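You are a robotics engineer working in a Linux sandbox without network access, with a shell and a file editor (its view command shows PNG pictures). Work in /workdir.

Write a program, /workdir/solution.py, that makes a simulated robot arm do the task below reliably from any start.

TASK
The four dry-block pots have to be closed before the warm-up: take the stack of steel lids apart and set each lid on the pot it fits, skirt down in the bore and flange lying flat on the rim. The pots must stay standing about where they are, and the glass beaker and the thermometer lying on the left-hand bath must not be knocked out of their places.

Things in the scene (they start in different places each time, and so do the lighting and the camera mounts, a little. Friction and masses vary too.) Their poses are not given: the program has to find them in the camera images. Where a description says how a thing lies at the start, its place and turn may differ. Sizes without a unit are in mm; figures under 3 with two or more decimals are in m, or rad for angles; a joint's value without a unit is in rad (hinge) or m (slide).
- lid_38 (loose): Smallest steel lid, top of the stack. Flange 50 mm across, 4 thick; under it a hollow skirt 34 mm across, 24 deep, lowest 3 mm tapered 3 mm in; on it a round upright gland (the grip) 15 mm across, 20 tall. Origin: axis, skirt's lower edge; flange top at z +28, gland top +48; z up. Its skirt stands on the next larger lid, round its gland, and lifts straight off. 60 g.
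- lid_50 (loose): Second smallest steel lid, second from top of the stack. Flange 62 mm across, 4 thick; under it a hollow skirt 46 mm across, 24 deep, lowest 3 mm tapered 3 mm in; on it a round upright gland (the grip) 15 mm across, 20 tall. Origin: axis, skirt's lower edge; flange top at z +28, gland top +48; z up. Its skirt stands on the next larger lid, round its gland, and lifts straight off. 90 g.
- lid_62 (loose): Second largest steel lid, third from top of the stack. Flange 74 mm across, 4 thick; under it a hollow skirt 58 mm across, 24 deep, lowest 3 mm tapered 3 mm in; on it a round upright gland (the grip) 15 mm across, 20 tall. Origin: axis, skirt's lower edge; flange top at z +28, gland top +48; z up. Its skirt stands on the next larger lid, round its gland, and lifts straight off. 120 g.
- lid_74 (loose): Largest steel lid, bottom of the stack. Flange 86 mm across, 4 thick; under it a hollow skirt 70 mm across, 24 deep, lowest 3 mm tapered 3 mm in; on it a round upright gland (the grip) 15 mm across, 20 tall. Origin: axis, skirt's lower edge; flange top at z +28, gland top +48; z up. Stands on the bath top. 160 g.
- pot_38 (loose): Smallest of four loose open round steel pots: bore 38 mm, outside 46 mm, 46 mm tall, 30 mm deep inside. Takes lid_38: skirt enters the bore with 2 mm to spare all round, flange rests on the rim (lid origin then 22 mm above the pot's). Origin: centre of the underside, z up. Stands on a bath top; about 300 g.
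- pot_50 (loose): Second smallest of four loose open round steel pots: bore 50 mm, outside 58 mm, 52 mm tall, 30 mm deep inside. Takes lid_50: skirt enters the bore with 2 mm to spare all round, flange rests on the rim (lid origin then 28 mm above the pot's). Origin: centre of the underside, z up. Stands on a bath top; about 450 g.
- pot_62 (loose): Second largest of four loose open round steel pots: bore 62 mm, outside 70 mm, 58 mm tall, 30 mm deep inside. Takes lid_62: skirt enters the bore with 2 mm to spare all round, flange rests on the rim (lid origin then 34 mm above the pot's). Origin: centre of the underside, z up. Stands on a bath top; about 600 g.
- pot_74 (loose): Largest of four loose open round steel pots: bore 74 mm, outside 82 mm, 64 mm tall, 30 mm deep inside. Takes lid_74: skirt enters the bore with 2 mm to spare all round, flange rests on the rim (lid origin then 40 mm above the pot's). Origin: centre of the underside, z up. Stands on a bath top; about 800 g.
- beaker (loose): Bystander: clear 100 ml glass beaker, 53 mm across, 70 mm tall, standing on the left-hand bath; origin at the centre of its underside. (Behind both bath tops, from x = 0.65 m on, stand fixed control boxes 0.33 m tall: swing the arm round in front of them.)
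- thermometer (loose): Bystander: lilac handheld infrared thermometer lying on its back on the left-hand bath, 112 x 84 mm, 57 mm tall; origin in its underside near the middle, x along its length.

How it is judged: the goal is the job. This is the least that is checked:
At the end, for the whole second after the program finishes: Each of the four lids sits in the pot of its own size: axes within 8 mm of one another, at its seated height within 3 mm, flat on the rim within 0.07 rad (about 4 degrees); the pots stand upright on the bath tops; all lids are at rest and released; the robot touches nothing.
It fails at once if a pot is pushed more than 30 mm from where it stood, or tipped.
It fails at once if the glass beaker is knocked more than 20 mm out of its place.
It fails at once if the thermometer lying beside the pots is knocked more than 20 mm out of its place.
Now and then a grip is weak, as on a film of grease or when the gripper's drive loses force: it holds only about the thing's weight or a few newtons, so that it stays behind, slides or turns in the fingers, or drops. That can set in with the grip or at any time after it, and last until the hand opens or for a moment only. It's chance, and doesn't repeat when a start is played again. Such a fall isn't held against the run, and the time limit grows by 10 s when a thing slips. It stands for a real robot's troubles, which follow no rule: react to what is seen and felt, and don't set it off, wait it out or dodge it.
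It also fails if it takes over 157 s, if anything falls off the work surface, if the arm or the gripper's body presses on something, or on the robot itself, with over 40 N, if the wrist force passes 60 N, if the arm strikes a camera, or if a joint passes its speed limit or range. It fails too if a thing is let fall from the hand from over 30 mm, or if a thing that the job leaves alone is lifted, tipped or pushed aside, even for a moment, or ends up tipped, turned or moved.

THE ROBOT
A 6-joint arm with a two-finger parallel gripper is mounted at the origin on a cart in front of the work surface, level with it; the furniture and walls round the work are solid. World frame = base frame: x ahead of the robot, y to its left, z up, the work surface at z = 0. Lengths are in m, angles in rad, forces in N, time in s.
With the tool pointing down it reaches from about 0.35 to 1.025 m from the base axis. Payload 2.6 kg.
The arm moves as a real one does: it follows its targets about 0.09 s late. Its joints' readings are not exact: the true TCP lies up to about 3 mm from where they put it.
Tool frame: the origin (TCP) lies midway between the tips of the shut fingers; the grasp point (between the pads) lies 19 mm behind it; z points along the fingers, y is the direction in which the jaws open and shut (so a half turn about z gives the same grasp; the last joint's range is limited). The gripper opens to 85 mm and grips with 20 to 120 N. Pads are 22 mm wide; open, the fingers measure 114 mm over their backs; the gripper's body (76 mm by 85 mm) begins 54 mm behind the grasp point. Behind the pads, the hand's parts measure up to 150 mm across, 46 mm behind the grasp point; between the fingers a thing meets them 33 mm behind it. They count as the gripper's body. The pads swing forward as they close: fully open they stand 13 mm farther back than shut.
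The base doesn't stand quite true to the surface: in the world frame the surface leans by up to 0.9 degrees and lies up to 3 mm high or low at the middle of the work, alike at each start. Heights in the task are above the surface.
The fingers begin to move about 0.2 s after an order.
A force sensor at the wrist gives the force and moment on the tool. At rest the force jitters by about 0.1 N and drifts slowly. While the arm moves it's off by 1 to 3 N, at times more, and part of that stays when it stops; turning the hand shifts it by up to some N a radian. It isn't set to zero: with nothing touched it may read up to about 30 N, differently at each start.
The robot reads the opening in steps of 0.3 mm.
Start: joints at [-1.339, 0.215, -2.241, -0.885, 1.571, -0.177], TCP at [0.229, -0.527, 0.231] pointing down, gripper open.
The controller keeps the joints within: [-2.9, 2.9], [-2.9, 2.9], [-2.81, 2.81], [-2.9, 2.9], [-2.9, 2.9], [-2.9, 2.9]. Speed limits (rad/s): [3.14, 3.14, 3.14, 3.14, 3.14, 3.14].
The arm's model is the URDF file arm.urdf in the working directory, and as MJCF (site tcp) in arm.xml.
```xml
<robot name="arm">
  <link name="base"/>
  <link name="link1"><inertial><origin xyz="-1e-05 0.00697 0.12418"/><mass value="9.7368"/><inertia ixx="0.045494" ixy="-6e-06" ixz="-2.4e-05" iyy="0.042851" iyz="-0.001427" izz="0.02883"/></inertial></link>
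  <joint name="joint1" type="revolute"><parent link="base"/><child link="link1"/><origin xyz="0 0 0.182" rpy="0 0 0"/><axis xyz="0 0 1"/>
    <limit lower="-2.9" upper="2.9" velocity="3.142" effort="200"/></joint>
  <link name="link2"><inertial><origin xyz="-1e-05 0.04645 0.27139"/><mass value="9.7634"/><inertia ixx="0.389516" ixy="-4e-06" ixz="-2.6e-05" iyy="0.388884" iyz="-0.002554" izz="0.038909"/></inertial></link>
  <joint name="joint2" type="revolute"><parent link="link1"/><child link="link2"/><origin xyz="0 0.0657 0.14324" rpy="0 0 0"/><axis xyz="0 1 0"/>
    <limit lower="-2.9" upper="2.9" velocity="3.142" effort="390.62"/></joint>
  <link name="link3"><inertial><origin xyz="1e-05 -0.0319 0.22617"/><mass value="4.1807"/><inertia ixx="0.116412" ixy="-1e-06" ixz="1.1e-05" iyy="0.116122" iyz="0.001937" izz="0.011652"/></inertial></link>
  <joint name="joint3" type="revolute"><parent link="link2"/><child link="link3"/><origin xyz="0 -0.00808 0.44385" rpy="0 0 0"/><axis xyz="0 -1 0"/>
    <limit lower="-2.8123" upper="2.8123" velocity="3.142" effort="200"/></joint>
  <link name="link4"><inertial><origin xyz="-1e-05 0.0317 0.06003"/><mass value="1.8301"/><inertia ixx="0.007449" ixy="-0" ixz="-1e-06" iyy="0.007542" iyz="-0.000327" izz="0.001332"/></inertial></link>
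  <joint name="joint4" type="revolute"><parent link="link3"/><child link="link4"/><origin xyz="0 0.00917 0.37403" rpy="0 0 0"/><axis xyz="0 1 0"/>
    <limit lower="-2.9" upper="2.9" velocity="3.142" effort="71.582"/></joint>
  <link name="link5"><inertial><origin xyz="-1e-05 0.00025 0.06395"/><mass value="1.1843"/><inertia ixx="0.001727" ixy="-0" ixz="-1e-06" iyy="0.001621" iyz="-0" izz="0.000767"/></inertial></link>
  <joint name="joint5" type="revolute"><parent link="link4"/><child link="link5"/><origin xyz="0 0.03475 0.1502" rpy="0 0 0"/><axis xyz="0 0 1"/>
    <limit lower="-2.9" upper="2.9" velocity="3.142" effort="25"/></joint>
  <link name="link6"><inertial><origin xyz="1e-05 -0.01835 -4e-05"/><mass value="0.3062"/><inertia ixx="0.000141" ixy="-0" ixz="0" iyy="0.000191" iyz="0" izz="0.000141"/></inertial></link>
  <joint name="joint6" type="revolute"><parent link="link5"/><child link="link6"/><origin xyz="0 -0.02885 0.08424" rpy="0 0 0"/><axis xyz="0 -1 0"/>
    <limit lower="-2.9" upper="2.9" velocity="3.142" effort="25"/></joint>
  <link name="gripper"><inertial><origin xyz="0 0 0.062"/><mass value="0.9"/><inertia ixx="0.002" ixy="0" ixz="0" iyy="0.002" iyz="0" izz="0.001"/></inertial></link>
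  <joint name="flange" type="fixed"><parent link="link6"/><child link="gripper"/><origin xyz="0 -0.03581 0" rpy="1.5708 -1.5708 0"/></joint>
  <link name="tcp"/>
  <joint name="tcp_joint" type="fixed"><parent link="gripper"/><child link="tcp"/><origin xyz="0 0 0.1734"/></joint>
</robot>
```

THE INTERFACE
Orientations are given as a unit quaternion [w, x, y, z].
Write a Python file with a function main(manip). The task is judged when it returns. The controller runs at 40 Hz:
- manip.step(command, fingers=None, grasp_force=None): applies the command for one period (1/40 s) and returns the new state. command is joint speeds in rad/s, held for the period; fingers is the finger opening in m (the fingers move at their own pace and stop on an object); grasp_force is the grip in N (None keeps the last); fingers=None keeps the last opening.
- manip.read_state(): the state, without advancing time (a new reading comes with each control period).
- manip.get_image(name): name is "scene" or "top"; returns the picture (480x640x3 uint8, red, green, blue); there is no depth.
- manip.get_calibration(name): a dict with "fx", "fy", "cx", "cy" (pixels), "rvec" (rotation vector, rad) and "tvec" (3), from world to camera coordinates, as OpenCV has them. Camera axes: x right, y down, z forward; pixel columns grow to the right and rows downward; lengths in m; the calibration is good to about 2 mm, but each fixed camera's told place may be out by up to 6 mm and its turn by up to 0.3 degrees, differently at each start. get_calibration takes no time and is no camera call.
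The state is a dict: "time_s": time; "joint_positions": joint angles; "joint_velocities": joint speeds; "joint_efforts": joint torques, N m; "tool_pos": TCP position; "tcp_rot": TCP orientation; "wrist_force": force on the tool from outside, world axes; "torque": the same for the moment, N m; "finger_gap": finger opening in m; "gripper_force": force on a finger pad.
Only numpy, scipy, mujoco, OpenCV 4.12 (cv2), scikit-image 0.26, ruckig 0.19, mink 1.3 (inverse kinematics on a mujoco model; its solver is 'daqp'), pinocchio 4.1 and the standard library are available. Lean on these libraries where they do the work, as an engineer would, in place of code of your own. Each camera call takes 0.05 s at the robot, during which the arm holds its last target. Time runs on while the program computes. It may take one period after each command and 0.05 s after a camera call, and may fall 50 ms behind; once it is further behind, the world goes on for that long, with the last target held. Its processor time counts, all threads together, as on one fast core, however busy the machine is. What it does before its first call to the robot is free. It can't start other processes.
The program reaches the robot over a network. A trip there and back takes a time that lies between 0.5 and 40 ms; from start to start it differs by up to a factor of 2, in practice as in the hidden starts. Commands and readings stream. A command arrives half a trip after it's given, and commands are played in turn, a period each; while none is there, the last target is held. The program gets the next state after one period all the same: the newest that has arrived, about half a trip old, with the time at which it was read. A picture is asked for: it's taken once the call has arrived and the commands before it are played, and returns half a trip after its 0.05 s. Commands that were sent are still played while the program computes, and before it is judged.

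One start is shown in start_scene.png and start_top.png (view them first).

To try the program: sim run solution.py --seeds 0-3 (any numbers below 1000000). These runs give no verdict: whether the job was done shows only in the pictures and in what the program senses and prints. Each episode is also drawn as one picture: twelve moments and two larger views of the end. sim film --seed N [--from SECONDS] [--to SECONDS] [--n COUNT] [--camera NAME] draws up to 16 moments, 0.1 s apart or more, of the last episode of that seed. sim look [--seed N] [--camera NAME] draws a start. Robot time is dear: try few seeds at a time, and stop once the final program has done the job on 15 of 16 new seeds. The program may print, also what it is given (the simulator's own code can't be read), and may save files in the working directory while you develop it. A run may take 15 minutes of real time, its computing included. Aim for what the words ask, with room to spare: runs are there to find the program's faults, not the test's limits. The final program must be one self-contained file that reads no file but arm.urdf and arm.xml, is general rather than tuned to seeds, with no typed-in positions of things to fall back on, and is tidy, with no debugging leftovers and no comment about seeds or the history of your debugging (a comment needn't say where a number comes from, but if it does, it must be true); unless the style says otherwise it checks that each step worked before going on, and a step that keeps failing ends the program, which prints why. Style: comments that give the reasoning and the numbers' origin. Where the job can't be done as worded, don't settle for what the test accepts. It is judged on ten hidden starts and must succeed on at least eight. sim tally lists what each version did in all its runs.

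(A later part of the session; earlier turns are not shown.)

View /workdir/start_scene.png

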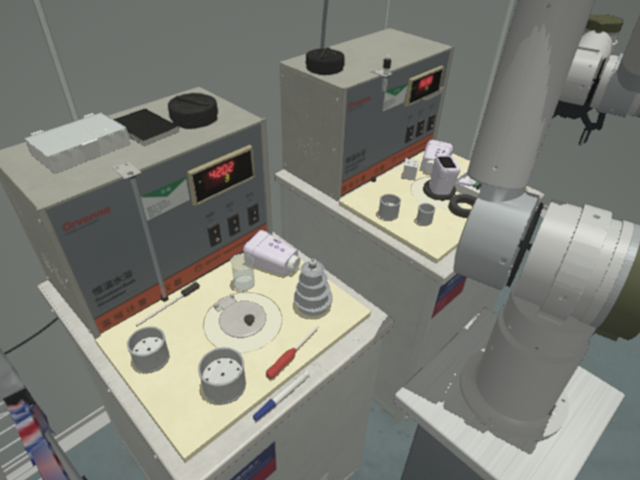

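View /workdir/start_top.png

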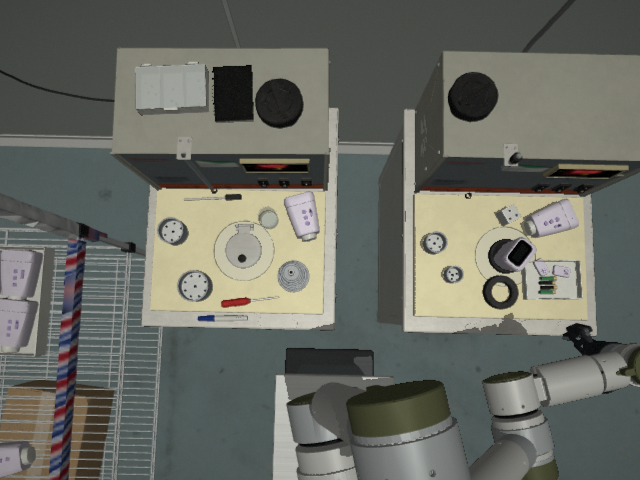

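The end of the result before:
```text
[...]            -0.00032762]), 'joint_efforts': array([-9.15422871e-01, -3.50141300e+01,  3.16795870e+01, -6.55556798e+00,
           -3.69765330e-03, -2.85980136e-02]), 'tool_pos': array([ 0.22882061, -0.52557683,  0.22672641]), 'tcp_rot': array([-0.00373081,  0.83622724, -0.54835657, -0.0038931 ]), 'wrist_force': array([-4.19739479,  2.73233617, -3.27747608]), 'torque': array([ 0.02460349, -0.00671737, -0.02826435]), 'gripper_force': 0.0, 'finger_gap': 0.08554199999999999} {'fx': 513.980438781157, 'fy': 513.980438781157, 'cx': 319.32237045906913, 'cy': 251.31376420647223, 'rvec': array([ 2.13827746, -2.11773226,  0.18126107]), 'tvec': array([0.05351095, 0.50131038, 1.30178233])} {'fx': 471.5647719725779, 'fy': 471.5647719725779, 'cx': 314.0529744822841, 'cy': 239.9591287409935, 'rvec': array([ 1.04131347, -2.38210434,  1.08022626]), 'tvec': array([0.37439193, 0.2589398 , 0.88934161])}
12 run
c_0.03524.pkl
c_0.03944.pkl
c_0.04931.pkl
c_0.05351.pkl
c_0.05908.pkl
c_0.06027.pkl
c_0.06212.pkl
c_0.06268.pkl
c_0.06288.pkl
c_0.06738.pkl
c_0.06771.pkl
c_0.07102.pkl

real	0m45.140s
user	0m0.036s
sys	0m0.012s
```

```bash
cd /workdir; i=0; for k in 06738 06027 07102 06212 06288 06268 03524 03944 05908 06771 04931 05351; do mv data/c_0.$k.pkl data/s$i.pkl; i=$((i+1)); done
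cat > rect.py <<'E'
import cv2,numpy as np,pickle
def proj(c,P):
    R=cv2.Rodrigues(np.array(c['rvec']))[0];q=P@R.T+c['tvec']
    return np.stack([c['fx']*q[...,0]/q[...,2]+c['cx'],c['fy']*q[...,1]/q[...,2]+c['cy']],-1)
def rect(d,cam,z,res=.001):
    X,Y=np.meshgrid(np.arange(.72,.28,-res),np.arange(.52,-.72,-res),indexing='ij')
    uv=proj(d[cam+'_cal'],np.stack([X,Y,X*0+z],-1)).astype('f4')
    return cv2.remap(d[cam][0],uv[...,0],uv[...,1],cv2.INTER_CUBIC)[...,::-1]
if __name__=='__main__':
    D=[pickle.load(open(f'data/s{i}.pkl','rb')) for i in range(12)]
    for d in D[:3]:
        for cam in('top','scene'):
            c=d[cam+'_cal'];R=cv2.Rodrigues(c['rvec'])[0];print(cam,-R.T@c['tvec'],np.std(d[cam][0].astype(float)-d[cam][1]))
    r=[rect(d,'top',0,.0013) for d in D]
    cv2.imwrite('m.png',np.vstack([np.hstack(r[i:i+2]) for i in range(0,12,2)]))
    d=D[0]
    a=cv2.resize(d['top'][0][185:335,140:520,::-1],None,fx=5,fy=5,interpolation=cv2.INTER_NEAREST)
    b=cv2.resize(d['scene'][0][150:410,100:480,::-1],None,fx=5,fy=5,interpolation=cv2.INTER_NEAREST)
    cv2.imwrite('m2.png',np.vstack([a,b]))
E
python rect.py
```

View /workdir/m.png

View /workdir/m2.png

```text
top [0.28966256 0.06474299 1.37621486] 1.3947692717855997
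scene [-0.0931683   0.59164264  0.75909747] 0.8218472626441147
top [0.28950523 0.05407297 1.37167957] 1.4442622905281424
scene [-0.07703889  0.61001457  0.76208841] 0.8328831274590053
top [0.27535359 0.04641724 1.40030854] 1.4321474265375773
scene [-0.09795932  0.59130364  0.76761852] 0.8670144059914628
```

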